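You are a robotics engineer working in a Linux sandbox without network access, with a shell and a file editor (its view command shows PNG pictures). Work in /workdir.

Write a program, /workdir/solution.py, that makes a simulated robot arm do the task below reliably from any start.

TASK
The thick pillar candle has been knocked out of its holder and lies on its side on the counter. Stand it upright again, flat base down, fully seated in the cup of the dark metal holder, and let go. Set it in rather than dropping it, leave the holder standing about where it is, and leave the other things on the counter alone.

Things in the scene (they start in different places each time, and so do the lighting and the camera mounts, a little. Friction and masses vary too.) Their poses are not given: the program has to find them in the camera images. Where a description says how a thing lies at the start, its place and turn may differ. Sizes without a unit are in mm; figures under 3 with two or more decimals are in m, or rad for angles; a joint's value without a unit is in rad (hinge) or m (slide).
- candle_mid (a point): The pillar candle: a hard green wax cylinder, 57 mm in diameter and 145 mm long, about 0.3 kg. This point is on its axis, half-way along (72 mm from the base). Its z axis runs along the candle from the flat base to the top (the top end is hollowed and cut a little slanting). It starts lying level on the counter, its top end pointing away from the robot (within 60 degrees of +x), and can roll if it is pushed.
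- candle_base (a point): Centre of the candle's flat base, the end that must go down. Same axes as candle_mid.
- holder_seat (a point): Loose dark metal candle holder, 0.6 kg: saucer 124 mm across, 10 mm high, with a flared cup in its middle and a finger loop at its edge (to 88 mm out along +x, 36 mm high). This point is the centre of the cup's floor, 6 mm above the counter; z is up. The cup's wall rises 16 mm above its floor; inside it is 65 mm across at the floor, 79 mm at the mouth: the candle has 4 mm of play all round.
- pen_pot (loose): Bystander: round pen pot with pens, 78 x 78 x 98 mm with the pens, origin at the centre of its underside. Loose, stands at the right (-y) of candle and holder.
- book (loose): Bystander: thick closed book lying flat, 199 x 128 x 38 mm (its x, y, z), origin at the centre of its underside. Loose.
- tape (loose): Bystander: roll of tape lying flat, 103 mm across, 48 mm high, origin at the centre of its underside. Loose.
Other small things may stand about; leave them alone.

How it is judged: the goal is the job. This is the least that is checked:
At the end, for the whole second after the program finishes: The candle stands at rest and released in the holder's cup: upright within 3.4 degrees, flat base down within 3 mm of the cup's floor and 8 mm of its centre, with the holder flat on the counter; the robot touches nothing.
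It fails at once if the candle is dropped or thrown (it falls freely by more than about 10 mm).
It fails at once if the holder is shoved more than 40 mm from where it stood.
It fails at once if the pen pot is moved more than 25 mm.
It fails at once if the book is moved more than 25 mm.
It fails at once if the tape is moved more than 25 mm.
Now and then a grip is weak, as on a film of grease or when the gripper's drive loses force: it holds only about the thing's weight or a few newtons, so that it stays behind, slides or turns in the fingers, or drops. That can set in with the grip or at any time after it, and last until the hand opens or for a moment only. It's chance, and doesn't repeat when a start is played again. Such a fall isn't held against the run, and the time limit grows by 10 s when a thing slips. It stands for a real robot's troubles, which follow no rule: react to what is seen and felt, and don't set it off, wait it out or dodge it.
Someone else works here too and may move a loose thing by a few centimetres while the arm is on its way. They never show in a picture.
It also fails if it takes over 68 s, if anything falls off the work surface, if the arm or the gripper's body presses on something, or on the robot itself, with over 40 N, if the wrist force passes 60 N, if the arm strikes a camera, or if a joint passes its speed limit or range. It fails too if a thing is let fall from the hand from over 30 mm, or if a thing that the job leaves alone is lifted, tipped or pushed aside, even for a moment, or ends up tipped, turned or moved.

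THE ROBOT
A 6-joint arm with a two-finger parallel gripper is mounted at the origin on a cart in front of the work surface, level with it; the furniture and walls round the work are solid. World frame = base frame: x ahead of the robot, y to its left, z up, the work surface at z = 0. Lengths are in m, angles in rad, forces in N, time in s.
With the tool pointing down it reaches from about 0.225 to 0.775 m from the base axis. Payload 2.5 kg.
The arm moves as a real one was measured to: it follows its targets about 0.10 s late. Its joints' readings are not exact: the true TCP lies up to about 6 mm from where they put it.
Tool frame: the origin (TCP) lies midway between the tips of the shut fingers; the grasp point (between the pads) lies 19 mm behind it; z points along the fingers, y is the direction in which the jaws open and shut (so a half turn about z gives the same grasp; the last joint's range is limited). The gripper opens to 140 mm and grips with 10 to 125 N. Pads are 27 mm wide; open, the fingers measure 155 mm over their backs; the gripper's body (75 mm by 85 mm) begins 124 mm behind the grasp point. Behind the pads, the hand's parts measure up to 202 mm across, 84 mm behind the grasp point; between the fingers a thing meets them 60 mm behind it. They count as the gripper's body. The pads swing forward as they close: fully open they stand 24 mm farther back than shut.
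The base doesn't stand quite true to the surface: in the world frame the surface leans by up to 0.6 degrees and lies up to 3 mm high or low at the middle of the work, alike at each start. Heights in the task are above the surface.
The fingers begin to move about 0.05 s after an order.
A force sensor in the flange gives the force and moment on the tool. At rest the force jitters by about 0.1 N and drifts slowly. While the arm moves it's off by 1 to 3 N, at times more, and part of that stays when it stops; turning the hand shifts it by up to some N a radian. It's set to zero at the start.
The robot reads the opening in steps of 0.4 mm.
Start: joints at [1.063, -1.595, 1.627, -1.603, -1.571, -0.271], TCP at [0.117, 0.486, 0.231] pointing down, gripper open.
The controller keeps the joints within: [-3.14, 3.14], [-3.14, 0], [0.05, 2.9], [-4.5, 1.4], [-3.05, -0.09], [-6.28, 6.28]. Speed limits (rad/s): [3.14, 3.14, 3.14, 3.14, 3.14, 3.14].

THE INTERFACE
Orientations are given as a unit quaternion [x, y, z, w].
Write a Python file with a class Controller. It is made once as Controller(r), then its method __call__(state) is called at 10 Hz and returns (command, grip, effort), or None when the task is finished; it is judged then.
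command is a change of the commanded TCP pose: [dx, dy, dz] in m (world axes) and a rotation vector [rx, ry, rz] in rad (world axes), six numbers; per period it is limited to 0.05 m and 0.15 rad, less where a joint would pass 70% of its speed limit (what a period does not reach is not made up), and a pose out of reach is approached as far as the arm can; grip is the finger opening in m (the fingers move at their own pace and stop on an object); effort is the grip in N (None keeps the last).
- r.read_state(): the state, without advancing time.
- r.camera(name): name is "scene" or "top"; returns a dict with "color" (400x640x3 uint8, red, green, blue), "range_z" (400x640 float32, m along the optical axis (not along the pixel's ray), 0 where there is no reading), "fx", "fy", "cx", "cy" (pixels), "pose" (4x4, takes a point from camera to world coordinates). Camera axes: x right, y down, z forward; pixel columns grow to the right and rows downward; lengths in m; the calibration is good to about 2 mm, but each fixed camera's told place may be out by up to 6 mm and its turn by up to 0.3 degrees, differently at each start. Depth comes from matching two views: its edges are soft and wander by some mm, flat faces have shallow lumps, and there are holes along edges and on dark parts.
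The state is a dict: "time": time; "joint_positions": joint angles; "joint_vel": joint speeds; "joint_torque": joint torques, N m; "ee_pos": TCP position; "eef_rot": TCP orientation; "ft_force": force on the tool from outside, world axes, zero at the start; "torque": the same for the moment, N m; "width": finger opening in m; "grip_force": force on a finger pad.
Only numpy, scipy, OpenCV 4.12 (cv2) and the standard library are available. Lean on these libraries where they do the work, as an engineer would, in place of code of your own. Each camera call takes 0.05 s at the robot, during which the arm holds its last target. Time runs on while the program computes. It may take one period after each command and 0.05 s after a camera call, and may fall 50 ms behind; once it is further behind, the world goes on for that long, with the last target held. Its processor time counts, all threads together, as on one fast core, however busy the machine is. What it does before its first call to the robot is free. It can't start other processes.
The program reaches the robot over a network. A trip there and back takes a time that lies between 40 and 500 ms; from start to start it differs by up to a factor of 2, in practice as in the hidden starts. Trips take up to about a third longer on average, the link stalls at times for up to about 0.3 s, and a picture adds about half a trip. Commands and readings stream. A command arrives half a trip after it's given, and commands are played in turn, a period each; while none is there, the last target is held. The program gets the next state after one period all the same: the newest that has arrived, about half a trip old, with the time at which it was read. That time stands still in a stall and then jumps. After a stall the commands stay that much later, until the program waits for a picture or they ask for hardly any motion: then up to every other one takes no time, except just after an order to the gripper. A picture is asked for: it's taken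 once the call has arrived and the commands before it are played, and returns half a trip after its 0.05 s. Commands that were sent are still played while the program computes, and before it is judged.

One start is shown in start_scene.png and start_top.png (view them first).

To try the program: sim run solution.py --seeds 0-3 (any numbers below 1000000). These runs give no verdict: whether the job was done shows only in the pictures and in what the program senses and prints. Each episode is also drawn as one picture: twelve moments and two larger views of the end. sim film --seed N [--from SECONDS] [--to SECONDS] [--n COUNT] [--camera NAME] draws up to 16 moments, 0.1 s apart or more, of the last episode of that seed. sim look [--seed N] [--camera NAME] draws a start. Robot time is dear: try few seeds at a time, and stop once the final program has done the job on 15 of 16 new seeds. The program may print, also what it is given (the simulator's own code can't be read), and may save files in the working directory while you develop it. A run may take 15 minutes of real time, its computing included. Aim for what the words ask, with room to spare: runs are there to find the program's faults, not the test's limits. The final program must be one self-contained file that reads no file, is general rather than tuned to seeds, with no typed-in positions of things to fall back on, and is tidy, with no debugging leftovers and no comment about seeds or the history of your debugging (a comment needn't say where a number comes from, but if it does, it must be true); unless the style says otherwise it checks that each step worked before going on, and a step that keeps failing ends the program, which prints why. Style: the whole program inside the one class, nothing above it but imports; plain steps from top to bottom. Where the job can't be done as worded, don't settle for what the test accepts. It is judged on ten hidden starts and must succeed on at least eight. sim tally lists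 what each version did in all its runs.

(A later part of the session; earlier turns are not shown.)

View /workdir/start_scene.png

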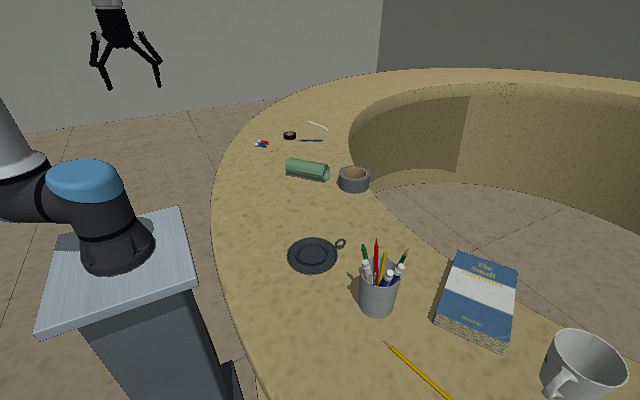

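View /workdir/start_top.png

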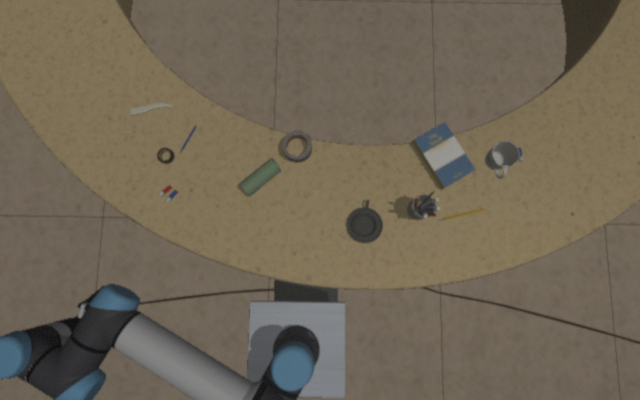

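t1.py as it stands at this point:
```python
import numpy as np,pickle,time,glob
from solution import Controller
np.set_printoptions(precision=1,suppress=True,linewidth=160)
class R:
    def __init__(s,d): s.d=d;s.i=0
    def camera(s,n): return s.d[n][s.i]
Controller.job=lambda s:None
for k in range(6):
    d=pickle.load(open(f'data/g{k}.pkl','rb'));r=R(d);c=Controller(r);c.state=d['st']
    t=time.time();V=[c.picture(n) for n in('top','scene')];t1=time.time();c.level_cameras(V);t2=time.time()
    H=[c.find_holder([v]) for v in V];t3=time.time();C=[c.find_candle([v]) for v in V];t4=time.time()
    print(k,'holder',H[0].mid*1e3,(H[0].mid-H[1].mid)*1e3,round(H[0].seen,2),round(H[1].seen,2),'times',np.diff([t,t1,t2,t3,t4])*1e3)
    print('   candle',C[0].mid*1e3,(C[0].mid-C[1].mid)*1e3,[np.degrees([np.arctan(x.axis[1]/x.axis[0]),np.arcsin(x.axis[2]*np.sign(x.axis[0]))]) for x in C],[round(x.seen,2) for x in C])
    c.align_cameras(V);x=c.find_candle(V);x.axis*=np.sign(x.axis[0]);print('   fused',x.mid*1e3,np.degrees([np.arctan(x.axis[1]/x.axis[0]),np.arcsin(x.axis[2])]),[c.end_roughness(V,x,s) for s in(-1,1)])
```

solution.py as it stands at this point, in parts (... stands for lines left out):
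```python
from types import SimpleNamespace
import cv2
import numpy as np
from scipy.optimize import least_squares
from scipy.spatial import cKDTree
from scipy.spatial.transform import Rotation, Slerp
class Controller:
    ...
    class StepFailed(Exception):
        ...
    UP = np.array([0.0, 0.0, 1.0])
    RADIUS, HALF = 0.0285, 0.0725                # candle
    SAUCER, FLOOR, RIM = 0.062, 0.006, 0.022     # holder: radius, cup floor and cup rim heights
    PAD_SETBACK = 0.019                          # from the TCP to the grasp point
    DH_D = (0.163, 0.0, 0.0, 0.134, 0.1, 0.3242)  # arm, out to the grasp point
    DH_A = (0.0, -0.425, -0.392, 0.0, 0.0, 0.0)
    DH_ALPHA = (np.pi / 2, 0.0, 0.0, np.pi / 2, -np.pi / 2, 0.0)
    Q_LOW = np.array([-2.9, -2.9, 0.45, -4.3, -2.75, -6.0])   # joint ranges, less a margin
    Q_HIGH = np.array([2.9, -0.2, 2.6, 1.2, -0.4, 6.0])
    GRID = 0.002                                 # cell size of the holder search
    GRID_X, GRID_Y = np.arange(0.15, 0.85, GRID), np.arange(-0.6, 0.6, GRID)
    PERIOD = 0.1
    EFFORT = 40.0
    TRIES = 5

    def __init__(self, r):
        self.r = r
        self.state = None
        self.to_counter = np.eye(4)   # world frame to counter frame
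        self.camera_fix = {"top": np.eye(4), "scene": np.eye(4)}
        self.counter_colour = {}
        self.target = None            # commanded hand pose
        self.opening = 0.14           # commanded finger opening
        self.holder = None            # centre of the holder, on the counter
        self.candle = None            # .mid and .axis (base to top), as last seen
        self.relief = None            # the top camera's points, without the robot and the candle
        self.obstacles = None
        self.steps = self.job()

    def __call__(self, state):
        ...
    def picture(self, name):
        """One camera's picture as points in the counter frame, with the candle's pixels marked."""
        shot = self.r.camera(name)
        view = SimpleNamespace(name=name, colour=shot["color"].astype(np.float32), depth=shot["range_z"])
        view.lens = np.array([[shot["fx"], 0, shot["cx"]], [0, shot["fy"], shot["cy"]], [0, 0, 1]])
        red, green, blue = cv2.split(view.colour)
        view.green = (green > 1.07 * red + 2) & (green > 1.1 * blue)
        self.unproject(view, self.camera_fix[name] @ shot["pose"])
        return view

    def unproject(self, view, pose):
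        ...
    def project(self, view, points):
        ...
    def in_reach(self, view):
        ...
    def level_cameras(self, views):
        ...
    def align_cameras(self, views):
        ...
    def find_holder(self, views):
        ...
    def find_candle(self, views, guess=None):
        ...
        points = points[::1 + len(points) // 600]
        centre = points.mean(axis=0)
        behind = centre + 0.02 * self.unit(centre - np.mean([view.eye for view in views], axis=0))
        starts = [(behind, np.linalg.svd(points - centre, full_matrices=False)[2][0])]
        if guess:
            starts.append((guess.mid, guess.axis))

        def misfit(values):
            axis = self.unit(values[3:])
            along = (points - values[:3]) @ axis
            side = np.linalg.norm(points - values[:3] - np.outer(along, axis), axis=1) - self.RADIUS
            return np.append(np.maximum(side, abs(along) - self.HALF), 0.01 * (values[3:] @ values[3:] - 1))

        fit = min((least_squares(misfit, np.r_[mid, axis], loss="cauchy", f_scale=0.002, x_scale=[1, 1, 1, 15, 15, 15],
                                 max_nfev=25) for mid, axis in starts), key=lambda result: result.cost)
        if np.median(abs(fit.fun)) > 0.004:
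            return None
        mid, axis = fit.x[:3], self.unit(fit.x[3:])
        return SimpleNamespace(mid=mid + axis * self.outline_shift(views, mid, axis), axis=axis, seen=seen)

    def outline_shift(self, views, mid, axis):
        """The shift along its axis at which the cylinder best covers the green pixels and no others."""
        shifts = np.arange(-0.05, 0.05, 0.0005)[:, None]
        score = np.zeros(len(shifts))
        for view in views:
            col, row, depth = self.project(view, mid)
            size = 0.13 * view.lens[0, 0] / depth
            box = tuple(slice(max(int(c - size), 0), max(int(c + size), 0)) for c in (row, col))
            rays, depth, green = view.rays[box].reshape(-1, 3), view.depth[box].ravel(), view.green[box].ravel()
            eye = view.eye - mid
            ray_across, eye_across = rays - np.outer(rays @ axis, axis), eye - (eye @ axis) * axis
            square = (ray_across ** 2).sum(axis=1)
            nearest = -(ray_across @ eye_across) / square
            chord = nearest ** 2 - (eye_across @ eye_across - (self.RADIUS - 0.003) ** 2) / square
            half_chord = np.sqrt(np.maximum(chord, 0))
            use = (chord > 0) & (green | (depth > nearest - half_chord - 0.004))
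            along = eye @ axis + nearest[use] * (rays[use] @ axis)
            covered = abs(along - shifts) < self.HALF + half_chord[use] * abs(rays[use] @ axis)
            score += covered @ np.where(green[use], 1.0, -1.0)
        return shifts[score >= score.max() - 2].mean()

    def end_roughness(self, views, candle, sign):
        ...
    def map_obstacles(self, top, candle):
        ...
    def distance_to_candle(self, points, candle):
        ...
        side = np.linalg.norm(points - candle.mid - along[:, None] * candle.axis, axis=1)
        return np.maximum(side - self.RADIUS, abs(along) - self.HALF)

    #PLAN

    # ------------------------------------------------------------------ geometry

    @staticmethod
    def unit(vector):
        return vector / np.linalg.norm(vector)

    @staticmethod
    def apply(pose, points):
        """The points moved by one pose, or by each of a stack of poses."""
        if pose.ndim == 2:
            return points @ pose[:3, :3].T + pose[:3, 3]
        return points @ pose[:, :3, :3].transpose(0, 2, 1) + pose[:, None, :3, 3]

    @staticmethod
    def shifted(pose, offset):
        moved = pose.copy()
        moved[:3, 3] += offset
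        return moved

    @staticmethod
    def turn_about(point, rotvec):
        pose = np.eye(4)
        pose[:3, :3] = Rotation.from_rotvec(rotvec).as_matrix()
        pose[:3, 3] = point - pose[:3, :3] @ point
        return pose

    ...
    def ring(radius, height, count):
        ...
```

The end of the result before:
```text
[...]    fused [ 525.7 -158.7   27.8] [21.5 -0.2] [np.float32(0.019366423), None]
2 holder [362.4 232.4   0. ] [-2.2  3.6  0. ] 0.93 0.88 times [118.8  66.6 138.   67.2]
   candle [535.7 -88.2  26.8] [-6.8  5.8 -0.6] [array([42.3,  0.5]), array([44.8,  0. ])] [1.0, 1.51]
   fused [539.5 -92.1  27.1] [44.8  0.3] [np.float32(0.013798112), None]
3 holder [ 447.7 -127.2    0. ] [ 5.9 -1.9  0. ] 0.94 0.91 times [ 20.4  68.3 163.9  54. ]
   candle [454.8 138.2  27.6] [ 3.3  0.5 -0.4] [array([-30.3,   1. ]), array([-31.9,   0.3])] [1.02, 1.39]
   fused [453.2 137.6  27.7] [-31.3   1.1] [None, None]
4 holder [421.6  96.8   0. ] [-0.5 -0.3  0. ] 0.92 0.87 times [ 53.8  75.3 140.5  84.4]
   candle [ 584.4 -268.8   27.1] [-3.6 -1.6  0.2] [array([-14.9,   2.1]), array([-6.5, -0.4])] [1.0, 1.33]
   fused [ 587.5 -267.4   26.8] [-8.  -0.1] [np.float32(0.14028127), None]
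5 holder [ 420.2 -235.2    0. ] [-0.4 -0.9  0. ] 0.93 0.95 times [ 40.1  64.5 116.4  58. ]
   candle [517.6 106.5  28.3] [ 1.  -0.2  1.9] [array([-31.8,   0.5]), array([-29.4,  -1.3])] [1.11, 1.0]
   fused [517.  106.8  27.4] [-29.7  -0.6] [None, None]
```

```bash
cd /workdir; cp solution.py base0.py; cat > job.txt <<'E'
    # ------------------------------------------------------------------ the job

    def job(self):
        """Yields one command per period."""
        try:
            self.first_look()
        except self.StepFailed as why:
            print(f"Stopped: {why}.")
            return
        for attempt in range(1, self.TRIES + 1):
            try:
                if attempt > 1:
                    yield from self.free_hand()
                    yield from self.survey()
                if not self.is_seated():
                    yield from self.reach_for_candle()
                    yield from self.grip_and_lift()
                    yield from self.turn_upright()
                    yield from self.carry_to_holder()
                    yield from self.seat_in_cup()
                    yield from self.let_go()
                    yield from self.check_result()
                print("Done: the candle stands in its holder.")
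                return
            except self.StepFailed as why:
                reason = why
                print(f"Try {attempt} failed at {self.state['time']:.1f} s: {why}.")
        print(f"Stopped after {self.TRIES} tries: {reason}.")

    def first_look(self):
        """Calibrate the cameras on the scene, then find the holder and the candle."""
        views = [self.picture(name) for name in self.camera_fix]
        self.level_cameras(views)
        self.align_cameras(views)
        self.target = self.start_pose = self.hand()
        self.scene_eye = views[1].eye
        self.take_stock(views, SimpleNamespace(mid=None, axis=np.array([1.0, 0.0, 0.0])))

    def survey(self):
        """Find everything afresh, with the arm out of the way if need be."""
        try:
            yield from self.look()
        except self.StepFailed:
            yield from self.follow(self.plan_transit(self.start_pose), self.FAST)
            yield from self.look()
        if self.candle.axis[2] < -0.9 and not self.candle.ends_known:
            self.candle.axis = -self.candle.axis

    def reach_for_candle(self):
        """Hover over the candle until a fresh look agrees with the plan, then put the fingers round it."""
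        plan = self.plan_grasp()
        for _ in range(4):
            self.opening = plan.opening
            aimed_at = self.candle
            yield from self.follow(self.plan_transit(plan.hover, plan.joints), self.FAST)
            yield from self.look()
            plan = self.plan_grasp()
            if self.gap(plan.hover, self.target) < 0.025 and self.candle_gap(aimed_at, self.candle) < 0.008:
                break
        else:
            raise self.StepFailed("the candle does not keep still")
        self.opening = plan.opening
        yield from self.follow(self.line(self.target, plan.hover), self.FAST)
        yield from self.follow(self.line(self.target, plan.grasp), self.CAREFUL, force_limit=8.0)
        aimed_at = self.candle
        yield from self.look()
        if self.candle_gap(aimed_at, self.candle) > 0.012:
            raise self.StepFailed("the candle moved as the hand came down")

    def grip_and_lift(self):
        self.opening = 0.0
        for _ in range(30):
            before = self.state["width"]
            yield self.command()
            if self.state["width"] < 0.04 or (self.state["grip_force"] > 1 and abs(self.state["width"] - before) < 0.0005
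                                              and self.fingers_on_candle()):
                break
        if not self.fingers_on_candle():
            raise self.StepFailed("the fingers did not close on the candle")
        self.hold(self.centred_in_jaws(self.candle))
        self.pick_spot = self.candle.mid
        yield from self.follow(self.line(self.target, self.shifted(self.target, 0.025 * self.UP)), self.CAREFUL)
        if (yield from self.look_at_grip()) > self.SLIP:
            raise self.StepFailed("the candle slipped as it was lifted")

    def turn_upright(self):
        plan = self.plan_carry(self.target, self.held(), self.state["joint_positions"])
        if not plan:
            raise self.StepFailed("there is no clear way to the holder")
        yield from self.follow(plan.swing, self.LADEN, force_limit=12.0)
        if (yield from self.look_at_grip()) > self.SLIP:
            raise self.StepFailed("the candle slipped as it was turned upright")

    def carry_to_holder(self):
        plan = self.plan_carry(self.target, self.held(), self.state["joint_positions"])
        if not plan:
            raise self.StepFailed("there is no clear way to the holder")
        yield from self.follow(np.vstack([plan.swing, plan.carry]), self.LADEN, force_limit=8.0)

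    def seat_in_cup(self):
        """Line the base up just over the rim, by sight, then lower it to the cup's floor, by feel."""
        over_rim = self.RIM + 0.008
        for _ in range(5):
            yield from self.look_at_grip()
            candle = self.held()
            height = self.lowest_point(candle)
            off_centre = np.linalg.norm((candle.mid - self.HALF * candle.axis - self.holder)[:2])
            if off_centre < 0.006 and height < over_rim + 0.005:
                break
            if off_centre > 0.015:
                clear = max(height, self.CARRY_HEIGHTS[0])
                yield from self.follow(self.line(self.target, self.shifted(self.target, (clear - height) * self.UP)), self.CAREFUL)
                yield from self.follow(self.line(self.target, self.upright_over(self.holder, clear)), self.CAREFUL, force_limit=8.0)
            yield from self.follow(self.line(self.target, self.upright_over(self.holder, over_rim)), self.CAREFUL, force_limit=8.0)
        else:
            raise self.StepFailed("the candle could not be lined up with the cup")
        yield from self.follow(self.line(self.target, self.upright_over(self.holder, height)), self.CAREFUL)
        yield from self.lower_to_contact(height - self.FLOOR + 0.006)
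        yield from self.look_at_grip()
        if not self.is_seated():
            raise self.StepFailed("the candle did not reach the cup's floor")

    def let_go(self):
        """Open the fingers and draw them straight back."""
        self.in_hand = None
        self.opening = max(self.opening, self.RELEASE_OPENING)
        for _ in range(25):
            yield self.command()
            if self.state["width"] > self.opening - 0.004:
                break
        else:
            raise self.StepFailed("the fingers did not open")
        yield from self.follow(self.line(self.target, self.backed_off(self.target)), self.LADEN)

    def check_result(self):
        yield from self.look()
        if not self.is_seated():
            raise self.StepFailed("the candle is not seated after letting go")

    def free_hand(self):
        """After a failed step: set the candle down if it is still held, and back away."""
        yield from self.settle()
        if self.in_hand and self.fingers_on_candle():
            yield from self.look_at_grip()
            if not self.is_seated():
                yield from self.set_down()
        yield from self.let_go()

    def set_down(self):
        """Rest the candle on the counter, standing or lying, whichever it is nearer to."""
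        candle = self.held()
        if candle.axis[2] > 0.7:
            spot, height = candle.mid - self.HALF * candle.axis, self.lowest_point(candle)
            if self.obstacles.query([*spot[:2], 0.01])[0] < self.RADIUS + 0.004:
                yield from self.follow(self.line(self.target, self.shifted(self.target, max(0.06 - height, 0) * self.UP)), self.CAREFUL)
                spot, height = self.pick_spot, max(height, 0.06)
            yield from self.follow(self.line(self.target, self.upright_over(spot, height)), self.LADEN, force_limit=12.0)
        drop = self.lowest_point(self.held()) - 0.006
        if drop > 0:
            yield from self.follow(self.line(self.target, self.shifted(self.target, -drop * self.UP)), self.CAREFUL, force_limit=8.0)
        reach = self.lowest_point(self.held()) + 0.005
        if candle.axis[2] <= 0.7:
            reach = max(reach, candle.mid[2] - max(drop, 0) - self.RADIUS)
        yield from self.lower_to_contact(reach)

    # ------------------------------------------------------------------ keeping track

    def look(self):
        """Let the arm come to rest, then update the holder, the candle and the obstacles."""
        yield from self.settle()
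        views = [self.picture(name) for name in self.camera_fix]
        self.state = self.r.read_state()
        self.take_stock(views, self.held() if self.in_hand else self.candle)

    def take_stock(self, views, expected):
        holder = self.find_holder(views)
        if holder:
            self.holder = holder.mid
        if self.holder is None:
            raise self.StepFailed("the holder is not in sight")
        candle = self.find_candle(views, expected if expected.mid is not None else None)
        if not candle:
            raise self.StepFailed("the candle is not in sight")
        if candle.axis @ expected.axis < 0:
            candle.axis = -candle.axis
        candle.ends_known = True
        self.candle = candle
        self.map_obstacles(views[0], candle)

    def look_at_grip(self):
        """Measure how the candle sits in the hand; returns how far its ends have shifted there."""
        yield from self.look()
        if not self.fingers_on_candle():
            raise self.StepFailed("the candle fell from the hand")
        shift = self.candle_gap(self.held(), self.candle)
        self.hold(self.candle)
        return shift

    def hold(self, candle):
        """Note the candle's pose in the hand's frame."""
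        to_hand = np.linalg.inv(self.target)
        self.in_hand = SimpleNamespace(mid=self.apply(to_hand, candle.mid), axis=to_hand[:3, :3] @ candle.axis)

    def held(self):
        """Where the held candle is when the hand is at its target."""
        return SimpleNamespace(mid=self.apply(self.target, self.in_hand.mid), axis=self.target[:3, :3] @ self.in_hand.axis)

    def centred_in_jaws(self, candle):
        jaws = self.target[:3, 1]
        return SimpleNamespace(mid=candle.mid, axis=self.unit(candle.axis - (candle.axis @ jaws) * jaws))

    def fingers_on_candle(self):
        return abs(self.state["width"] - 2 * self.RADIUS) < 0.007

    def is_seated(self):
        off = self.candle.mid - self.holder - (self.FLOOR + self.HALF) * self.UP
        return self.candle.axis[2] > np.cos(0.08) and np.linalg.norm(off[:2]) < 0.009 and abs(off[2]) < 0.005

    def lowest_point(self, candle):
        rise = min(abs(candle.axis[2]), 1.0)
        return candle.mid[2] - self.HALF * rise - self.RADIUS * np.sqrt(1 - rise ** 2)

    def candle_gap(self, one, other):
        """The larger of the distances between the ends of two candle poses."""
        return max(np.linalg.norm(one.mid - other.mid + end * (one.axis - other.axis)) for end in (-self.HALF, self.HALF))

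    def hand(self):
        """The measured hand pose."""
        pose = np.eye(4)
        pose[:3, :3] = Rotation.from_quat(self.state["eef_rot"]).as_matrix()
        pose[:3, 3] = self.state["ee_pos"] - self.PAD_SETBACK * pose[:3, 2]
        return self.to_counter @ pose

    # ------------------------------------------------------------------ moving

    def command(self, pose=None):
        """The command that moves the target to the pose, or holds it."""
        old, new = self.target, self.target if pose is None else pose
        self.target = new
        tip = np.array([0, 0, self.PAD_SETBACK])
        to_world = self.to_counter[:3, :3].T
        return np.r_[to_world @ (self.apply(new, tip) - self.apply(old, tip)), to_world @ self.turn(old, new)], self.opening, self.EFFORT

    def settle(self):
        for _ in range(15):
            yield self.command()
            if self.gap(self.hand(), self.target) < 0.002:
                return

    def follow(self, path, pace, force_limit=20.0):
        """Run smoothly along the path; stop if the hand meets something or loses the candle."""
        speed, turn_speed = pace
        turns = Rotation.from_matrix(path[:, :3, :3])
        joints = self.joints_along(path, self.state["joint_positions"])
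        legs = np.max([np.linalg.norm(np.diff(path[:, :3, 3], axis=0), axis=1) / speed,
                       (turns[1:] * turns[:-1].inv()).magnitude() / turn_speed,
                       np.nan_to_num(abs(np.diff(joints, axis=0)).max(axis=1)) / self.JOINT_SPEED], axis=0)
        marks = np.r_[0, np.cumsum(legs + 1e-6)]
        if marks[-1] < 0.002:
            return
        ramp = np.ones(min(5, 1 + int(marks[-1] / self.PERIOD * 2)))
        progress = np.cumsum(np.convolve(np.ones(int(np.ceil(marks[-1] / self.PERIOD))), ramp))
        slerp = Slerp(marks, turns)
        force = self.state["ft_force"]
        for mark in np.minimum(progress / progress[-1] * marks[-1], marks[-1]):
            pose = np.eye(4)
            pose[:3, :3] = slerp(mark).as_matrix()
            pose[:3, 3] = [np.interp(mark, marks, path[:, i, 3]) for i in range(3)]
            yield self.command(pose)
            if self.in_hand and not self.fingers_on_candle():
                raise self.StepFailed("the candle fell from the hand")
            if np.linalg.norm(self.state["ft_force"] - force) > force_limit:
                yield from self.follow(self.line(self.target, self.hand()), self.FAST, force_limit=np.inf)
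                raise self.StepFailed("the hand met something on its way")

    def lower_to_contact(self, reach):
        """Creep down, yielding to sideways pushes, until the candle is borne or `reach` is used up."""
        yield from self.settle()
        yield self.command()
        unloaded = self.state["ft_force"]
        end = self.target[2, 3] - reach
        sag = self.hand()[2, 3] - self.target[2, 3]
        for _ in range(int(reach / 0.0006) + 20):
            push = self.state["ft_force"] - unloaded
            sideways = np.linalg.norm(push[:2])
            step = np.zeros(3)
            if sideways > 2.0 + 0.25 * push[2]:
                step[:2] = 0.0004 * push[:2] / sideways
            elif push[2] > self.CONTACT:
                break
            if self.target[2, 3] < end:
                break
            if push[2] < self.CONTACT and self.hand()[2, 3] - sag - self.target[2, 3] < 0.004:
                step[2] = -0.0009
            yield self.command(self.shifted(self.target, step))
        yield from self.follow(self.line(self.target, self.shifted(self.target, (self.hand()[2, 3] - sag - self.target[2, 3]) * self.UP)), self.CAREFUL, np.inf)

E
cat > plan.txt <<'E'
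    # ------------------------------------------------------------------ planning

    def plan_grasp(self):
        """The cheapest grasp with room for the fingers from which the candle can be taken to the cup."""
        candle, now = self.candle, self.state["joint_positions"]
        standing = candle.axis[2] > 0.7
        inward = self.unit(np.cross(candle.axis, np.cross(candle.mid if standing else -self.UP, candle.axis)))
        rolls = np.radians(np.arange(-180, 180, 20) if standing else [0, -15, 15])
        options = []
        for roll in rolls:
            across = Rotation.from_rotvec(roll * candle.axis).apply(inward)
            for slant in np.radians([35, 25, 15]):
                forward = np.cos(slant) * across - np.sin(slant) * candle.axis
                for along in (0.005, 0.025, -0.015):
                    for side in (1, -1):
                        grasp = np.eye(4)
                        jaws = side * np.cross(candle.axis, across)
                        grasp[:3] = np.c_[np.cross(jaws, forward), jaws, forward, candle.mid + along * candle.axis - 0.002 * across]
                        cost = 2 * abs(slant - np.radians(35)) + 25 * abs(along - 0.005) + (0 if standing else 2 * abs(roll))
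                        joints = self.joints_along(np.array([self.backed_off(grasp), grasp]), now)
                        if self.in_range(joints):
                            options.append((cost + 0.15 * abs(joints[0] - now).sum(), grasp, joints))
        plans = []
        for cost, grasp, joints in sorted(options, key=lambda option: option[0])[:40]:
            descent = self.line(self.backed_off(grasp), grasp, 6)
            room, opening = max((min(self.room(descent, joints[0], opening), opening / 2 - self.RADIUS), opening)
                                for opening in (0.105, 0.095, 0.085, 0.077))
            if room > 0.003:
                plans.append(SimpleNamespace(cost=cost + 150 * max(0.016 - room, 0), room=room, grasp=grasp, hover=descent[0],
                                             joints=joints[0], opening=opening))
                if room > 0.016 and len(plans) > 5:
                    break
        for plan in sorted(plans, key=lambda plan: plan.cost)[:8]:
            lift = 0.025 * self.UP
            if self.plan_carry(self.shifted(plan.grasp, lift), SimpleNamespace(mid=candle.mid + lift, axis=candle.axis), plan.joints):
                return plan
        raise self.StepFailed("there is no room to grasp the candle and take it to the cup")

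    def plan_carry(self, hand, candle, now):
        """Turn the candle upright where it is, then take it round to the holder, as low as is clear."""
        radius, bearing = np.hypot(*candle.mid[:2]), np.arctan2(candle.mid[1], candle.mid[0])
        widen, sweep = np.hypot(*self.holder[:2]) - radius, np.arctan2(self.holder[1], self.holder[0]) - bearing
        tilt = self.tilt_to_upright(candle.axis)
        to_camera = self.unit((self.scene_eye - self.holder) * [1, 1, 0])
        parts = np.linspace(0, 1, 13)

        def poses(turns, mids):
            path = np.tile(np.eye(4), (len(mids), 1, 1))
            path[:, :3, :3] = turns.as_matrix() @ hand[:3, :3]
            path[:, :3, 3] = mids + turns.apply(hand[:3, 3] - candle.mid)
            return path

        tilts = Rotation.from_rotvec(np.outer(parts, tilt))
        half_height = np.array([-self.lowest_point(SimpleNamespace(mid=np.zeros(3), axis=axis)) for axis in tilts.apply(candle.axis)])
        track = (radius + parts * widen)[:, None] * np.c_[np.cos(bearing + parts * sweep), np.sin(bearing + parts * sweep)]
        for height in self.CARRY_HEIGHTS:
            lows = np.interp(parts, [0, 0.25], [self.lowest_point(candle), height])
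            swing_mids = np.c_[np.tile(candle.mid[:2], (len(parts), 1)), lows + half_height]
            carry_mids = np.c_[track, np.full(len(parts), height + self.HALF)]
            options = []
            for yaw in np.radians(np.arange(-180, 181, 15)):
                swing = poses(Rotation.from_rotvec(np.outer(parts * yaw, self.UP)) * tilts, swing_mids)
                carry = poses(Rotation.from_rotvec(np.outer(yaw + parts * sweep, self.UP)) * tilts[-1], carry_mids)
                seated = self.shifted(carry[-1], (self.FLOOR - height) * self.UP)
                path = np.vstack([swing, carry, [seated, self.backed_off(seated)]])
                joints = self.joints_along(path, now)
                if self.in_range(joints):
                    margin = np.minimum(joints - self.Q_LOW, self.Q_HIGH - joints)[len(parts):].min()
                    hides_cup = max(0.2 - seated[:3, 2] @ to_camera, 0)
                    options.append((0.5 * abs(yaw) + 2 * hides_cup + 3 * max(0.25 - margin, 0), swing, carry, path))
            body = self.apply(np.linalg.inv(hand), candle.mid + np.outer(np.linspace(-1, 1, 6) * (self.HALF - 0.012), candle.axis))
            for _, swing, carry, path in sorted(options, key=lambda option: option[0]):
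                wax = self.apply(path[3:-2], body).reshape(-1, 3)
                if self.obstacles.query(wax, distance_upper_bound=0.1)[0].min() < self.RADIUS + 0.006:
                    break
                if self.room(path[2:], now, self.RELEASE_OPENING) > 0.012:
                    return SimpleNamespace(swing=swing, carry=carry)
        return None

    def plan_transit(self, goal, joints=None):
        """A path for the empty hand: direct if that is clear, else arching over what is in the way."""
        now = self.joints_along(self.target[None], self.state["joint_positions"])[0]
        end = self.joints_along(goal[None], now if joints is None else joints)[0]
        parts = np.linspace(0, 1, 25)
        direct = self.frames(now + np.outer(parts, end - now))[-1]
        for arch in (0.0, 0.04, 0.08, 0.14, 0.2):
            path = direct.copy()
            path[:, 2, 3] += arch * np.sqrt(4 * parts * (1 - parts))
            fingers = self.apply(path, self.finger_points(self.opening))
            to_candle = self.distance_to_candle(fingers.reshape(-1, 3), self.candle).reshape(len(path), -1).min(axis=1)
            ends = min(self.room(path[:1], now, self.opening), self.room(path[-1:], end, self.opening))
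            if self.room(path, now, self.opening) > min(0.03, ends - 0.004) and to_candle.min() > min(0.025, to_candle[[0, -1]].min() - 0.004):
                return path
        raise self.StepFailed("there is no clear way for the hand")

    def room(self, path, now, opening):
        """The least clearance of the hand and arm along the path; negative if they would collide."""
        joints = self.joints_along(path, now)
        if np.isnan(joints).any():
            return -1.0
        fingers = self.apply(path, self.finger_points(opening))
        centres, radii = self.arm_spheres(joints)
        hand, arm = slice(0, 4), slice(7, None)
        apart = np.linalg.norm(centres[:, hand, None] - centres[:, None, arm], axis=3) - radii[hand, None] - radii[arm]
        if fingers[..., 2].min() < 0.004 or (centres[..., 2] - radii)[:, :7].min() < 0.02 or apart.min() < 0.015:
            return -1.0
        return min(self.obstacles.query(fingers, distance_upper_bound=0.04)[0].min(),
                   (self.obstacles.query(centres, distance_upper_bound=0.11)[0] - radii).min(), 0.04)

    def upright_over(self, spot, height):
        """The hand pose that holds the candle upright, its base at the height over the spot."""
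        candle = self.held()
        upright = self.turn_about(candle.mid, self.tilt_to_upright(candle.axis)) @ self.target
        return self.shifted(upright, np.r_[spot[:2], height + self.HALF] - candle.mid)

    def tilt_to_upright(self, axis):
        return np.cross(axis, self.UP) / np.sinc(np.arccos(np.clip(axis[2], -0.999, 1)) / np.pi)

    def backed_off(self, pose):
        return self.shifted(pose, -0.09 * pose[:3, 2] + 0.01 * self.UP)

    # ------------------------------------------------------------------ the robot's shape

    def frames(self, joints):
        """The frames of the six links for each row of joint angles; the last is the hand pose."""
        pose, frames = self.to_counter @ np.diag([-1.0, -1, 1, 1]), []
        for angle, d, a, alpha in zip(joints.T, self.DH_D, self.DH_A, self.DH_ALPHA):
            spin = np.tile(np.eye(4), (len(angle), 1, 1))
            spin[:, :3, :3] = Rotation.from_rotvec(np.outer(angle, self.UP)).as_matrix()
            link = self.shifted(self.turn_about(np.zeros(3), [alpha, 0, 0]), [a, 0, d])
            pose = pose @ spin @ link
            frames.append(pose)
        frames[-1] = pose @ self.turn_about(np.zeros(3), -np.pi / 2 * self.UP)
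        return frames

    def joints_along(self, path, now):
        """Elbow-up joint angles along a path, carried on from `now`; NaN where out of reach."""
        x, y, z, place = (np.linalg.inv(self.to_counter) @ path)[:, :3].transpose(2, 0, 1)
        upper, fore = -self.DH_A[1], -self.DH_A[2]
        wrist = place - self.DH_D[5] * z
        with np.errstate(invalid="ignore"):
            q1 = np.arctan2(wrist[:, 1], wrist[:, 0]) - np.arcsin(self.DH_D[3] / np.hypot(wrist[:, 0], wrist[:, 1]))
            out = np.c_[np.cos(q1), np.sin(q1), 0 * q1]
            side = np.c_[-np.sin(q1), np.cos(q1), 0 * q1]
            q5 = -np.arccos((z * side).sum(axis=1))
            q6 = np.arctan2(-(x * side).sum(axis=1), -(y * side).sum(axis=1))
            link = np.cross(z, side) / np.sin(q5)[:, None]
            bend = wrist - self.DH_D[4] * link
            reach, rise = (bend * out).sum(axis=1), bend[:, 2] - self.DH_D[0]
            q3 = np.arccos((reach ** 2 + rise ** 2 - upper ** 2 - fore ** 2) / (2 * upper * fore))
            q2 = -np.arctan2(rise, reach) - np.arctan2(fore * np.sin(q3), upper + fore * np.cos(q3))
            q4 = np.arctan2(-(link * out).sum(axis=1), -link[:, 2]) - q2 - q3
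            joints = np.c_[q1, q2, q3, (q4 + 1.5 * np.pi) % (2 * np.pi) - 1.5 * np.pi, q5, q6]
            joints[:, 5] = np.unwrap(np.r_[now[5], q6])[1:]
        return joints

    def in_range(self, joints):
        return bool(((joints > self.Q_LOW) & (joints < self.Q_HIGH)).all()) and abs(np.diff(joints, axis=0)).max() < 0.8

    def arm_spheres(self, joints):
        """Spheres that cover the gripper's body and the wrist (the first seven), the arm and the base."""
        shoulder, upper, fore, wrist1, wrist2, hand = self.frames(joints)
        spheres = [(hand, [0, 0, -0.14], 0.045), (hand, [0, 0, -0.185], 0.048), (hand, [0, 0, -0.24], 0.048),
                   (wrist2, [0, 0, 0], 0.065), (wrist1, [0, 0, 0], 0.065), (wrist1, [0, -0.065, 0], 0.055), (fore, [0, 0, 0], 0.06)]
        spheres += [(fore, [x, 0, 0.007], 0.05) for x in np.linspace(0.06, 0.39, 7)]
        spheres += [(upper, [x, 0, 0.138], 0.065) for x in np.linspace(0, 0.425, 7)]
        spheres += [(shoulder, [0, y, 0], 0.085) for y in (0, -0.07, -0.14)]
        centres = np.concatenate([self.apply(frame, np.array([offset])) for frame, offset, _ in spheres], axis=1)
        return centres, np.array([radius for _, _, radius in spheres])

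    def finger_points(self, opening):
        """Points on the backs of the fingers and their links, in the hand's frame."""
        back = np.array([-0.016, -0.003, 0.012, 0.03, 0.048, 0.066, 0.084, 0.104, 0.124])
        half = opening / 2
        wide = np.interp(back, [-0.016, 0.015, 0.05, 0.084, 0.124], [half + 0.008, half + 0.011, half + 0.026, 0.066 + half / 2, 0.06])
        return np.array([[x, side * y, -z] for y, z in zip(wide, back) for x in (-0.0135, 0.0135) for side in (-1, 1)])

E
cat > build.py <<'E'
s=open('base0.py').read()
s=s.replace("    #JOB\n\n",open('job.txt').read()).replace("    #PLAN\n\n",open('plan.txt').read())
s=s.replace("0.3242)","0.3248)")
s=s.replace("""    EFFORT = 40.0
""","""    FAST, LADEN, CAREFUL = (0.35, 1.1), (0.16, 0.8), (0.07, 0.4)   # m/s and rad/s
    JOINT_SPEED = 1.4
    CARRY_HEIGHTS = (0.05, 0.075, 0.11, 0.22)    # of the candle's base
    RELEASE_OPENING = 0.09
    EFFORT = 40.0
    CONTACT = 4.0                                # force that shows the candle is borne
    SLIP = 0.012                                 # shift in the hand that counts as a slip
""")
s=s.replace("        self.relief = None ","        self.in_hand = None           # the same in the hand's frame, while it is held\n        self.pick_spot = self.start_pose = self.scene_eye = None\n        self.relief = None ")
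s=s.replace("(green > 1.1 * blue)","(green > 1.1 * blue) & (green < 1.6 * red)")
s=s.replace('''        def misfit(values):
            axis = self.unit(values[3:])
''','''        def misfit(values, eyes=np.zeros((0, 3)), rays=np.zeros((0, 3))):
            axis = self.unit(values[3:])
            normals = np.cross(rays, axis)
            grazing = abs(((eyes - values[:3]) * normals).sum(axis=1)) / np.linalg.norm(normals, axis=1) - self.RADIUS
''').replace('''            return np.append(np.maximum(side, abs(along) - self.HALF), 0.01 * (values[3:] @ values[3:] - 1))

        fit = min((least_squares(misfit, np.r_[mid, axis], loss="cauchy", f_scale=0.002, x_scale=[1, 1, 1, 15, 15, 15],
                                 max_nfev=25) for mid, axis in starts), key=lambda result: result.cost)
        if np.median(abs(fit.fun)) > 0.004:
            return None
''','''            return np.r_[0.5 * np.maximum(side, abs(along) - self.HALF), grazing, 0.01 * (values[3:] @ values[3:] - 1)]

        def solve(mid, axis, outline=()):
            return least_squares(misfit, np.r_[mid, axis], args=outline, loss="soft_l1", f_scale=0.001,
                                 x_scale=[1, 1, 1, 15, 15, 15], ftol=1e-4, max_nfev=20)

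        fit = min((solve(*start) for start in starts), key=lambda result: result.cost)
        if np.median(abs(fit.fun)) > 0.002:
            return None
        mid, axis = fit.x[:3], self.unit(fit.x[3:])
        fit = solve(mid, axis, self.outline_rays(views, mid, axis))
''').replace('''    def outline_shift(''','''    def outline_rays(self, views, mid, axis):
        """The origins and directions of the rays that graze the candle's sides against the background."""
        eyes, rays = [], []
        for view in views:
            for one, other in ((np.s_[1:], np.s_[:-1]), (np.s_[:, 1:], np.s_[:, :-1])):
                edge = view.green[one] != view.green[other]
                ray = (view.rays[one][edge] + view.rays[other][edge]) / 2
                beyond = np.where(view.green[one][edge], view.depth[other][edge], view.depth[one][edge])
                across = ray - np.outer(ray @ axis, axis)
                nearest = across @ (mid - view.eye) / (across ** 2).sum(axis=1)
                touch = view.eye - mid + nearest[:, None] * ray
                along = touch @ axis
                off_side = np.linalg.norm(touch - np.outer(along, axis), axis=1) - self.RADIUS
                ray = ray[(abs(along) < self.HALF - 0.012) & (abs(off_side) < 0.008) & ((beyond == 0) | (beyond > nearest - 0.02))]
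                rays.append(ray)
                eyes.append(np.tile(view.eye, (len(ray), 1)))
        return np.vstack(eyes), np.vstack(rays)

    def outline_shift(''')
s+='''
    @staticmethod
    def turn(one, other):
        """The rotation vector that takes one pose's orientation to the other's."""
        return Rotation.from_matrix(other[:3, :3] @ one[:3, :3].T).as_rotvec()

    def gap(self, one, other):
        """How far apart two poses are, a turn counting as its sweep at 0.1 m."""
        return np.linalg.norm(one[:3, 3] - other[:3, 3]) + 0.1 * np.linalg.norm(self.turn(one, other))

    def line(self, start, end, count=8):
        turn, offset = self.turn(start, end), end[:3, 3] - start[:3, 3]
        return np.array([self.shifted(self.turn_about(start[:3, 3], part * turn) @ start, part * offset)
                         for part in np.linspace(0, 1, count)])
'''
open('solution.py','w').write(s)
E
python3 build.py; OMP_NUM_THREADS=1 python3 t1.py
cat > t2.py <<'E'
import numpy as np,pickle,time,glob
from solution import Controller
from types import SimpleNamespace as N
np.set_printoptions(precision=3,suppress=True,linewidth=160)
class R:
    def __init__(s,d): s.d=d;s.i=0
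    def camera(s,n): return s.d[n][s.i]
for k in range(6):
    d=pickle.load(open(f'data/g{k}.pkl','rb'));r=R(d);c=Controller(r);c.state=d['st'];q=c.state['joint_positions']
    t=time.time();c.first_look();t1=time.time()
    if k==0:
        print((c.frames(q[None])[-1][0]-c.hand())*1e3)
        Q=np.random.uniform([-1,-2.5,.5,-4,-2.8,-3],[1,-.5,2.5,1,-.3,3],(5,6))
        print([abs(c.joints_along(c.frames(x[None])[-1],x)-x).max() for x in Q])
    p=c.plan_grasp();t2=time.time();c.opening=p.opening
    tr=c.plan_transit(p.hover,p.joints);t3=time.time()
    L=.025*c.UP;pc=c.plan_carry(c.shifted(p.grasp,L),N(mid=c.candle.mid+L,axis=c.candle.axis),p.joints);t4=time.time()
    print(k,np.diff([t,t1,t2,t3,t4]),'room',round(p.room,3),p.opening,p.grasp[:3,2],p.grasp[:3,3],p.joints,tr[:,2,3].max())
    J=c.joints_along(np.vstack([pc.swing,pc.carry]),p.joints);print('    ',J[12],J[-1],pc.carry[-1][:3,2],pc.carry[-1][:3,3])
E
OMP_NUM_THREADS=1 python3 t2.py
```

```text
0 holder [474.8 -62.9   0. ] [-2.2  3.5  0. ] 0.93 0.92 times [153.6 106.4 215.9 101.4]
   candle [525.1 132.6  27.2] [-3.9  2.4  0.1] [array([61.6, -0.2]), array([63.3, -1.2])] [1.04, 0.86]
   fused [527.4 131.3  27.1] [62.9 -0.3] [np.float32(0.01090535), None]
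1 holder [508.3 172.9   0. ] [ 4.5 -4.9  0. ] 0.93 0.86 times [ 38.3  52.6 134.5 114.2]
   candle [ 524.7 -162.2   26.2] [ 1.7 -4.6 -1.9] [array([20.6,  0.4]), array([22.4,  0.5])] [1.01, 1.87]
   fused [ 524.4 -160.1   27.7] [22.3  0.3] [np.float32(0.021350931), None]
2 holder [362.4 232.4   0. ] [-2.2  3.6  0. ] 0.93 0.88 times [ 39.4  69.3 120.8  99.2]
   candle [536.3 -91.1  26.7] [-6.5  4.2 -0.2] [array([42.8,  0.7]), array([45.2,  0.1])] [1.0, 1.51]
   fused [540.5 -93.2  26.7] [44.8  0.5] [np.float32(0.014328198), None]
3 holder [ 447.7 -127.2    0. ] [ 5.9 -1.9  0. ] 0.94 0.91 times [ 23.3  57.9 139.3  84.4]
   candle [454.8 138.   27.5] [ 3.5  0.  -0.6] [array([-30.6,   1.4]), array([-31.9,   0.6])] [1.02, 1.38]
   fused [453.5 137.7  27.9] [-31.7   0.9] [None, None]
4 holder [421.6  96.8   0. ] [-0.5 -0.3  0. ] 0.92 0.87 times [ 39.5  62.1 110.7 137.1]
   candle [ 582.8 -267.9   26.8] [-6.  -2.3 -1.1] [array([-13.6,   1.8]), array([-7.2, -0.1])] [1.0, 1.29]
   fused [ 587.4 -266.    27.8] [-8.5  0.7] [None, None]
5 holder [ 420.2 -235.2    0. ] [-0.4 -0.9  0. ] 0.93 0.95 times [ 21.5  67.9 115.9 124. ]
   candle [517.5 107.7  28.4] [ 0.6 -0.5  0.4] [array([-30.5,   0.7]), array([-28.4,  -0.3])] [1.11, 1.0]
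   fused [517.3 108.2  28.3] [-28.9   0.4] [None, None]
[[-0.    -0.    -0.     0.   ]
 [ 0.     0.     0.    -0.   ]
 [ 0.    -0.     0.     0.066]
 [ 0.     0.     0.     0.   ]]
[np.float64(2.357200584115584), np.float64(3.5176387245410474), np.float64(3.7380672438646516), np.float64(3.2407433969437793), np.float64(2.6101627454396827)]
Traceback (most recent call last):
  File "/workdir/t2.py", line 15, in <module>
    p=c.plan_grasp();t2=time.time();c.opening=p.opening
  File "/workdir/solution.py", line 610, in plan_grasp
    raise self.StepFailed("there is no room to grasp the candle and take it to the cup")
solution.Controller.StepFailed: there is no room to grasp the candle and take it to the cup
```

```bash
cd /workdir; cat > t3.py <<'E'
import numpy as np,pickle,cv2
from solution import Controller
np.set_printoptions(precision=3,suppress=True,linewidth=160)
class R:
    def __init__(s,d): s.d=d;s.i=0
    def camera(s,n): return s.d[n][s.i]
d=pickle.load(open(f'data/g4.pkl','rb'));c=Controller(R(d));c.state=d['st']
for x in np.random.uniform([-1,-2.5,.5,-4,-2.8,-3],[1,-.5,2.5,1,-.3,3],(3,6)): print(x,c.joints_along(c.frames(x[None])[-1],x))
o=[]
for k in (4,0):
  d=pickle.load(open(f'data/g{k}.pkl','rb'));c=Controller(R(d))
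  r=[]
  for n in('top','scene'):
    v=c.picture(n);im=v.colour[...,::-1].astype('u1').copy();im[v.green]=(255,0,255);r.append(im)
  o.append(np.hstack(r))
cv2.imwrite('pics/m.png',cv2.resize(np.vstack(o),None,fx=1.5,fy=1.5,interpolation=0))
E
python3 t3.py
```

View /workdir/pics/m.png

```text
[ 0.305 -2.46   2.031  0.572 -2.436 -0.986] [[ 0.305 -2.728  2.569 -2.84  -2.436 -0.986]]
[-0.148 -1.082  2.119 -2.168 -2.67   0.116] [[-0.148 -0.658  1.558  1.11  -2.67   0.116]]
[ 0.179 -1.412  1.543 -1.744 -0.862  1.53 ] [[ 0.179 -0.893  0.777 -4.638 -0.862  1.53 ]]
```

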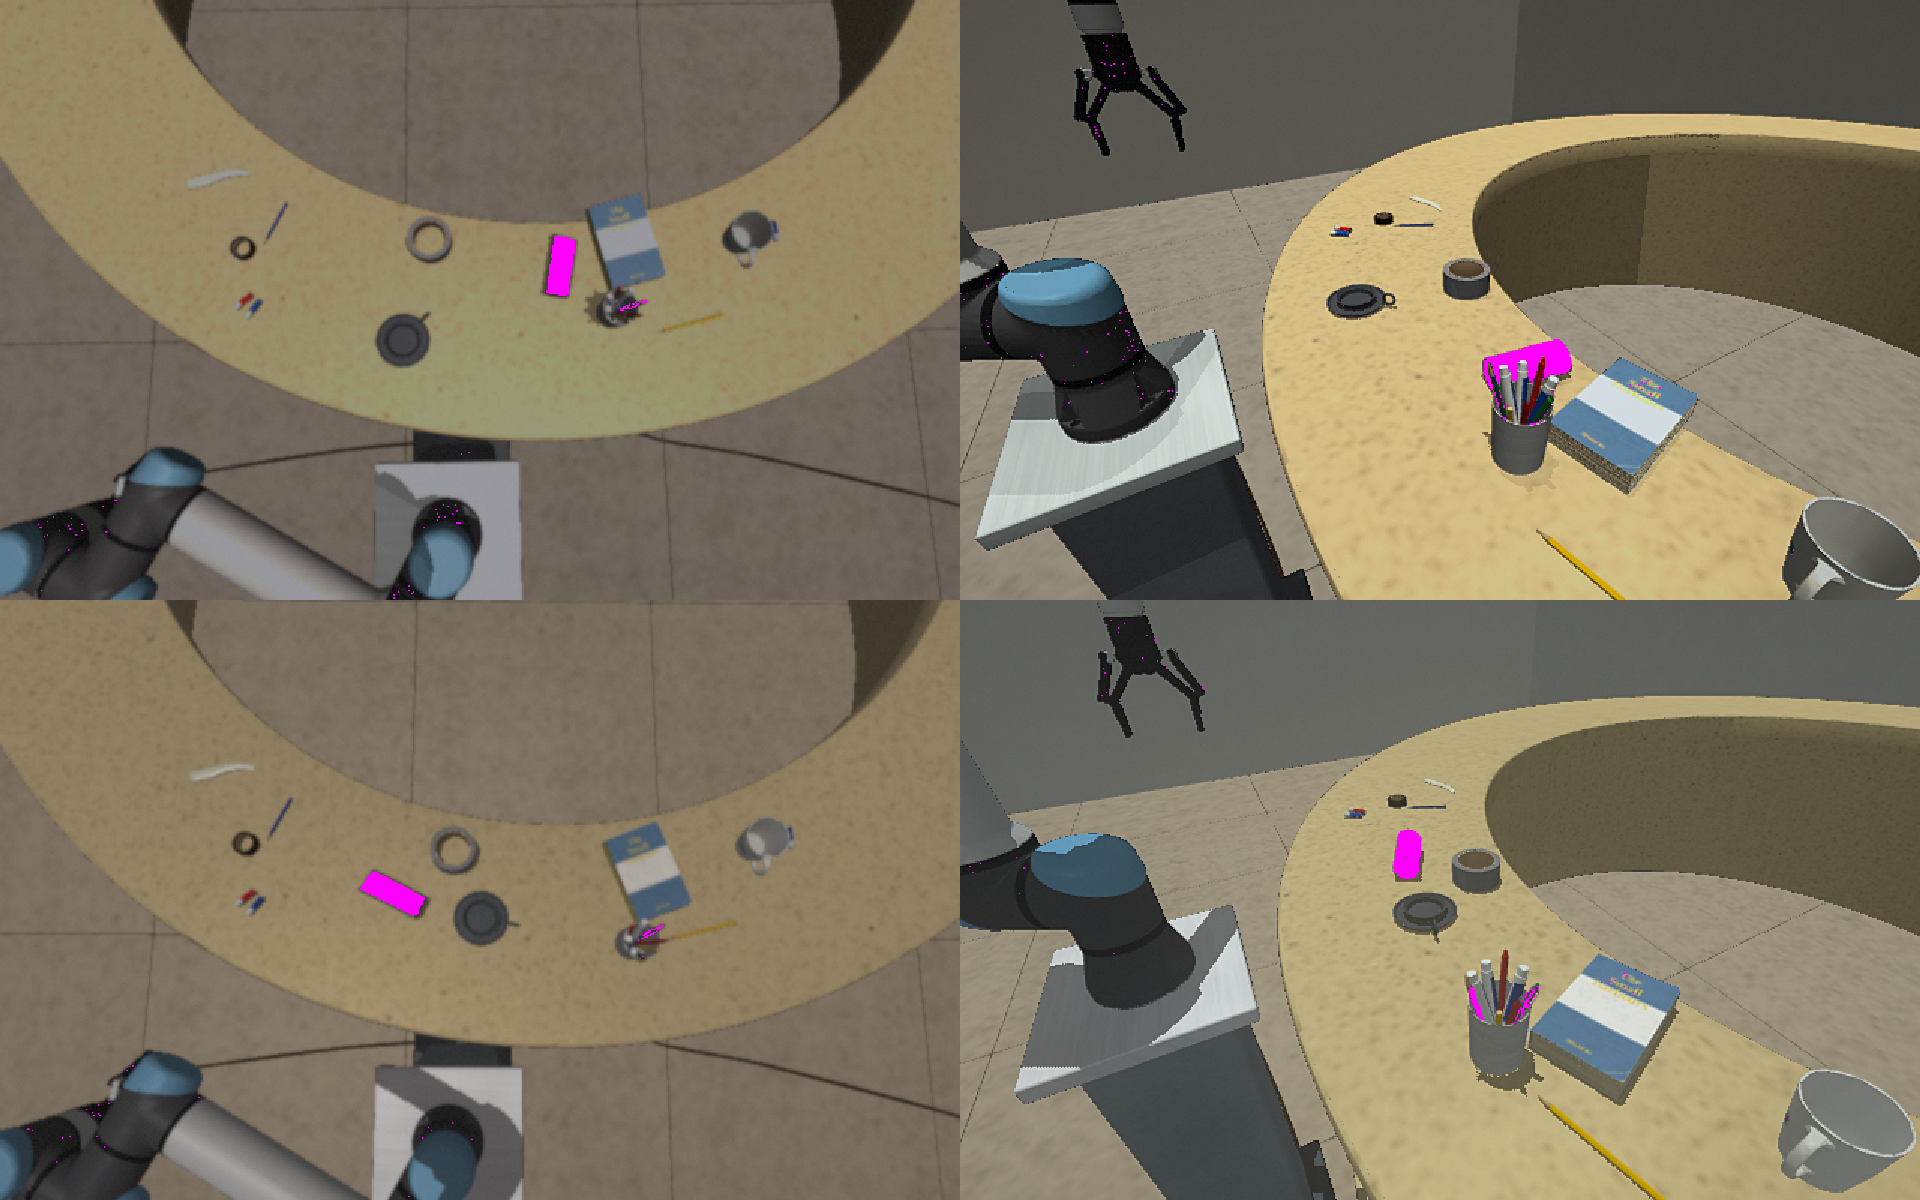

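```bash
cd /workdir; python3 - <<'E'
s=open('solution.py').read()
s=s.replace("link = np.cross(z, side) /","link = np.cross(side, z) /")
s=s.replace("""            return np.r_[0.5 * np.maximum(side, abs(along) - self.HALF), grazing, 0.01""","""            return np.r_[np.maximum(side, abs(along) - self.HALF), np.tile(grazing, 2), 0.01""")
s=s.replace('loss="soft_l1", f_scale=0.001','loss="cauchy", f_scale=0.005').replace("np.median(abs(fit.fun)) > 0.002","np.median(abs(fit.fun)) > 0.004")
open('solution.py','w').write(s)
E
export OMP_NUM_THREADS=1; python3 t3.py; python3 t1.py; python3 t2.py
```

```text
[ 0.351 -2.352  1.701 -1.06  -2.303 -2.369] [[ 0.351 -2.352  1.701 -1.06  -2.303 -2.369]]
[-0.37  -1.51   1.552 -0.089 -1.865 -1.679] [[-0.37  -1.51   1.552 -0.089 -1.865 -1.679]]
[-0.04  -1.337  2.113 -3.945 -1.407 -0.995] [[-0.04  -1.337  2.113 -3.945 -1.407 -0.995]]
0 holder [474.8 -62.9   0. ] [-2.2  3.5  0. ] 0.93 0.92 times [ 82.9  76.1 162.2 123.9]
   candle [525.1 132.   27.2] [-4.   1.2  0.1] [array([61.6, -0.1]), array([63.4, -1.2])] [1.04, 0.86]
   fused [527.1 130.2  27.1] [63.  -0.3] [np.float32(0.01100823), None]
1 holder [508.3 172.9   0. ] [ 4.5 -4.9  0. ] 0.93 0.86 times [ 54.2  61.8 133.2 120.4]
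   candle [ 525.8 -162.1   26. ] [ 2.8 -4.5 -2.1] [array([19.5,  0. ]), array([22.3,  0.4])] [1.01, 1.87]
   fused [ 525.3 -160.1   27.7] [22.2  0.3] [np.float32(0.020594966), None]
2 holder [362.4 232.4   0. ] [-2.2  3.6  0. ] 0.93 0.88 times [ 54.8  60.6 114.8 112.2]
   candle [536.8 -90.6  26.7] [-6.2  4.4 -0.2] [array([42.2,  0.7]), array([45.1,  0.1])] [1.0, 1.51]
   fused [540.7 -93.1  26.8] [44.7  0.5] [np.float32(0.014328198), None]
3 holder [ 447.7 -127.2    0. ] [ 5.9 -1.9  0. ] 0.94 0.91 times [ 34.3  70.6 188.8 107.1]
   candle [455.  137.9  27.5] [ 3.7 -0.1 -0.5] [array([-31.1,   1.3]), array([-31.9,   0.6])] [1.02, 1.38]
   fused [453.5 137.6  27.9] [-31.8   0.8] [None, None]
4 holder [421.6  96.8   0. ] [-0.5 -0.3  0. ] 0.92 0.87 times [ 50.9  68.5 117.5  90.8]
   candle [ 583.6 -268.1   26.9] [-5.1 -2.4 -0.9] [array([-13.3,   1.7]), array([-7.2, -0. ])] [1.0, 1.29]
   fused [ 587.7 -266.2   27.7] [-8.7  0.8] [None, None]
5 holder [ 420.2 -235.2    0. ] [-0.4 -0.9  0. ] 0.93 0.95 times [ 34.3  64.1 125.6 102.7]
   candle [517.4 108.1  28.4] [0.5 0.1 0.6] [array([-30.4,   0.7]), array([-28.8,  -0.8])] [1.11, 1.0]
   fused [517.6 108.4  28.4] [-29.    0.2] [None, None]
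[[-0.    -0.    -0.     0.   ]
 [ 0.     0.     0.    -0.   ]
 [ 0.    -0.     0.     0.066]
 [ 0.     0.     0.     0.   ]]
[np.float64(1.2212453270876722e-15), np.float64(2.4424906541753444e-15), np.float64(1.7763568394002505e-15), np.float64(4.440892098500626e-16), np.float64(6.661338147750939e-16)]
0 [0.568 0.169 0.01  0.032] room 0.024 0.105 [-0.262 -0.515 -0.816] [0.529 0.135 0.029] [ 0.316 -0.963  1.195 -1.34  -1.994 -0.681] 0.2530263637385164
     [ 0.458 -1.327  2.24  -2.976 -2.439  0.96 ] [ 0.116 -1.448  2.386 -2.963 -2.454  1.01 ] [ 0.364 -0.734 -0.574] [ 0.475 -0.063  0.127]
1 [0.478 0.172 0.007 0.022] room 0.024 0.105 [-0.528 -0.215 -0.822] [ 0.53  -0.158  0.03 ] [-0.268 -0.901  1.084 -1.258 -1.931 -0.56 ] 0.26209138530026727
     [-0.104 -1.315  2.288 -3.148 -2.384  0.814] [ 0.534 -1.33   2.318 -3.151 -2.391  0.822] [ 0.697 -0.431 -0.574] [0.504 0.176 0.127]
2 [0.468 0.16  0.012 0.029] room 0.024 0.105 [-0.403 -0.398 -0.824] [ 0.544 -0.09   0.029] [-0.082 -0.994  1.26  -1.42  -2.016 -0.765] 0.2576099283903266
     [-0.455 -0.629  0.686 -0.672 -1.51  -3.1  ] [ 0.233 -0.961  1.275 -0.929 -1.55  -3.125] [-0.802 -0.168 -0.574] [0.366 0.231 0.127]
3 [0.521 0.157 0.011 0.032] room 0.024 0.105 [-0.477  0.296 -0.827] [0.458 0.135 0.03 ] [-0.187 -1.138  1.43  -1.307 -1.367  0.309] 0.25540615837742164
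     [ 0.576 -1.438  2.308 -2.696 -2.514  1.265] [ 0.01  -1.467  2.334 -2.688 -2.511  1.275] [ 0.149 -0.806 -0.574] [ 0.444 -0.124  0.127]
4 [0.59  0.185 0.011 0.032] room 0.024 0.105 [-0.405  0.062 -0.912] [ 0.593 -0.267  0.03 ] [-0.531 -0.732  0.719 -1.17  -1.725 -0.349] 0.26188039820753967
     [-0.218 -0.738  1.051 -1.129 -2.524  2.437] [ 0.514 -1.146  1.744 -1.332 -2.469  2.533] [-0.021 -0.906 -0.423] [0.422 0.099 0.127]
5 [0.574 0.127 0.007 0.023] room 0.024 0.105 [-0.499  0.277 -0.821] [0.522 0.106 0.03 ] [-0.195 -0.949  1.15  -1.192 -1.399  0.261] 0.26072391520364274
     [ 0.431 -1.334  2.279 -2.998 -2.445  0.97 ] [-0.258 -1.429  2.39  -2.988 -2.455  1.008] [ 0.071 -0.816 -0.574] [ 0.42  -0.233  0.128]
```

```bash
cd /workdir; cat > t3.py <<'E'
import numpy as np,pickle,cv2
from solution import Controller
np.set_printoptions(precision=1,suppress=True,linewidth=160)
class R:
    def __init__(s,d): s.d=d;s.i=0
    def camera(s,n): return s.d[n][s.i]
d=pickle.load(open(f'data/g4.pkl','rb'));c=Controller(R(d));c.state=d['st']
V=[c.picture(n) for n in('top','scene')];c.level_cameras(V)
x=c.find_candle(V[:1]);e,r=c.outline_rays(V[:1],x.mid,x.axis);n=np.cross(r,x.axis);print(x,((e-x.mid)*n).sum(1)/np.linalg.norm(n,axis=1)*1e3)
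v=V[0];im=v.colour[...,::-1].astype('u1').copy();im[v.green]=(255,0,255)
h=cv2.applyColorMap(np.clip((v.points[...,2]+.01)/.08*255,0,255).astype('u1'),cv2.COLORMAP_TURBO)
sl=np.s_[145:210,350:400]
cv2.imwrite('pics/m.png',cv2.resize(np.hstack([v.colour[...,::-1].astype('u1')[sl],im[sl],h[sl]]),None,fx=8,fy=8,interpolation=0))
E
python3 t3.py
```

View /workdir/pics/m.png

```text
namespace(mid=array([ 0.6, -0.3,  0. ]), axis=array([-1. ,  0.2, -0. ]), seen=1.0022222222222221) [-21.   28.7  27.9 -22.4  25.8  25.1  26.4 -25.1  24.2 -25.7 -25.8  30.1  29.4  28.7  28.  -22.3  27.3  30.   29.3 -21.   28.6 -21.7  27.9 -22.4  27.2 -23.
  26.5 -23.7  29.2 -21.   28.5 -21.7  27.8 -22.4  23.8 -23.1  26.4 -23.7  25.8 -24.4  25.1 -25.1  27.7 -25.7  27.  -26.4  26.3 -23.7  25.7 -24.4  25.  -25.1
  24.3 -25.7  23.6 -26.4  22.9 -27.1  25.6 -24.4  24.9 -25.1  24.2 -25.7  23.5 -26.4  22.8 -27.1  22.1 -24.4  21.5 -25.1  20.8 -25.8 -26.4 -27.1 -27.7 -28.4]
```

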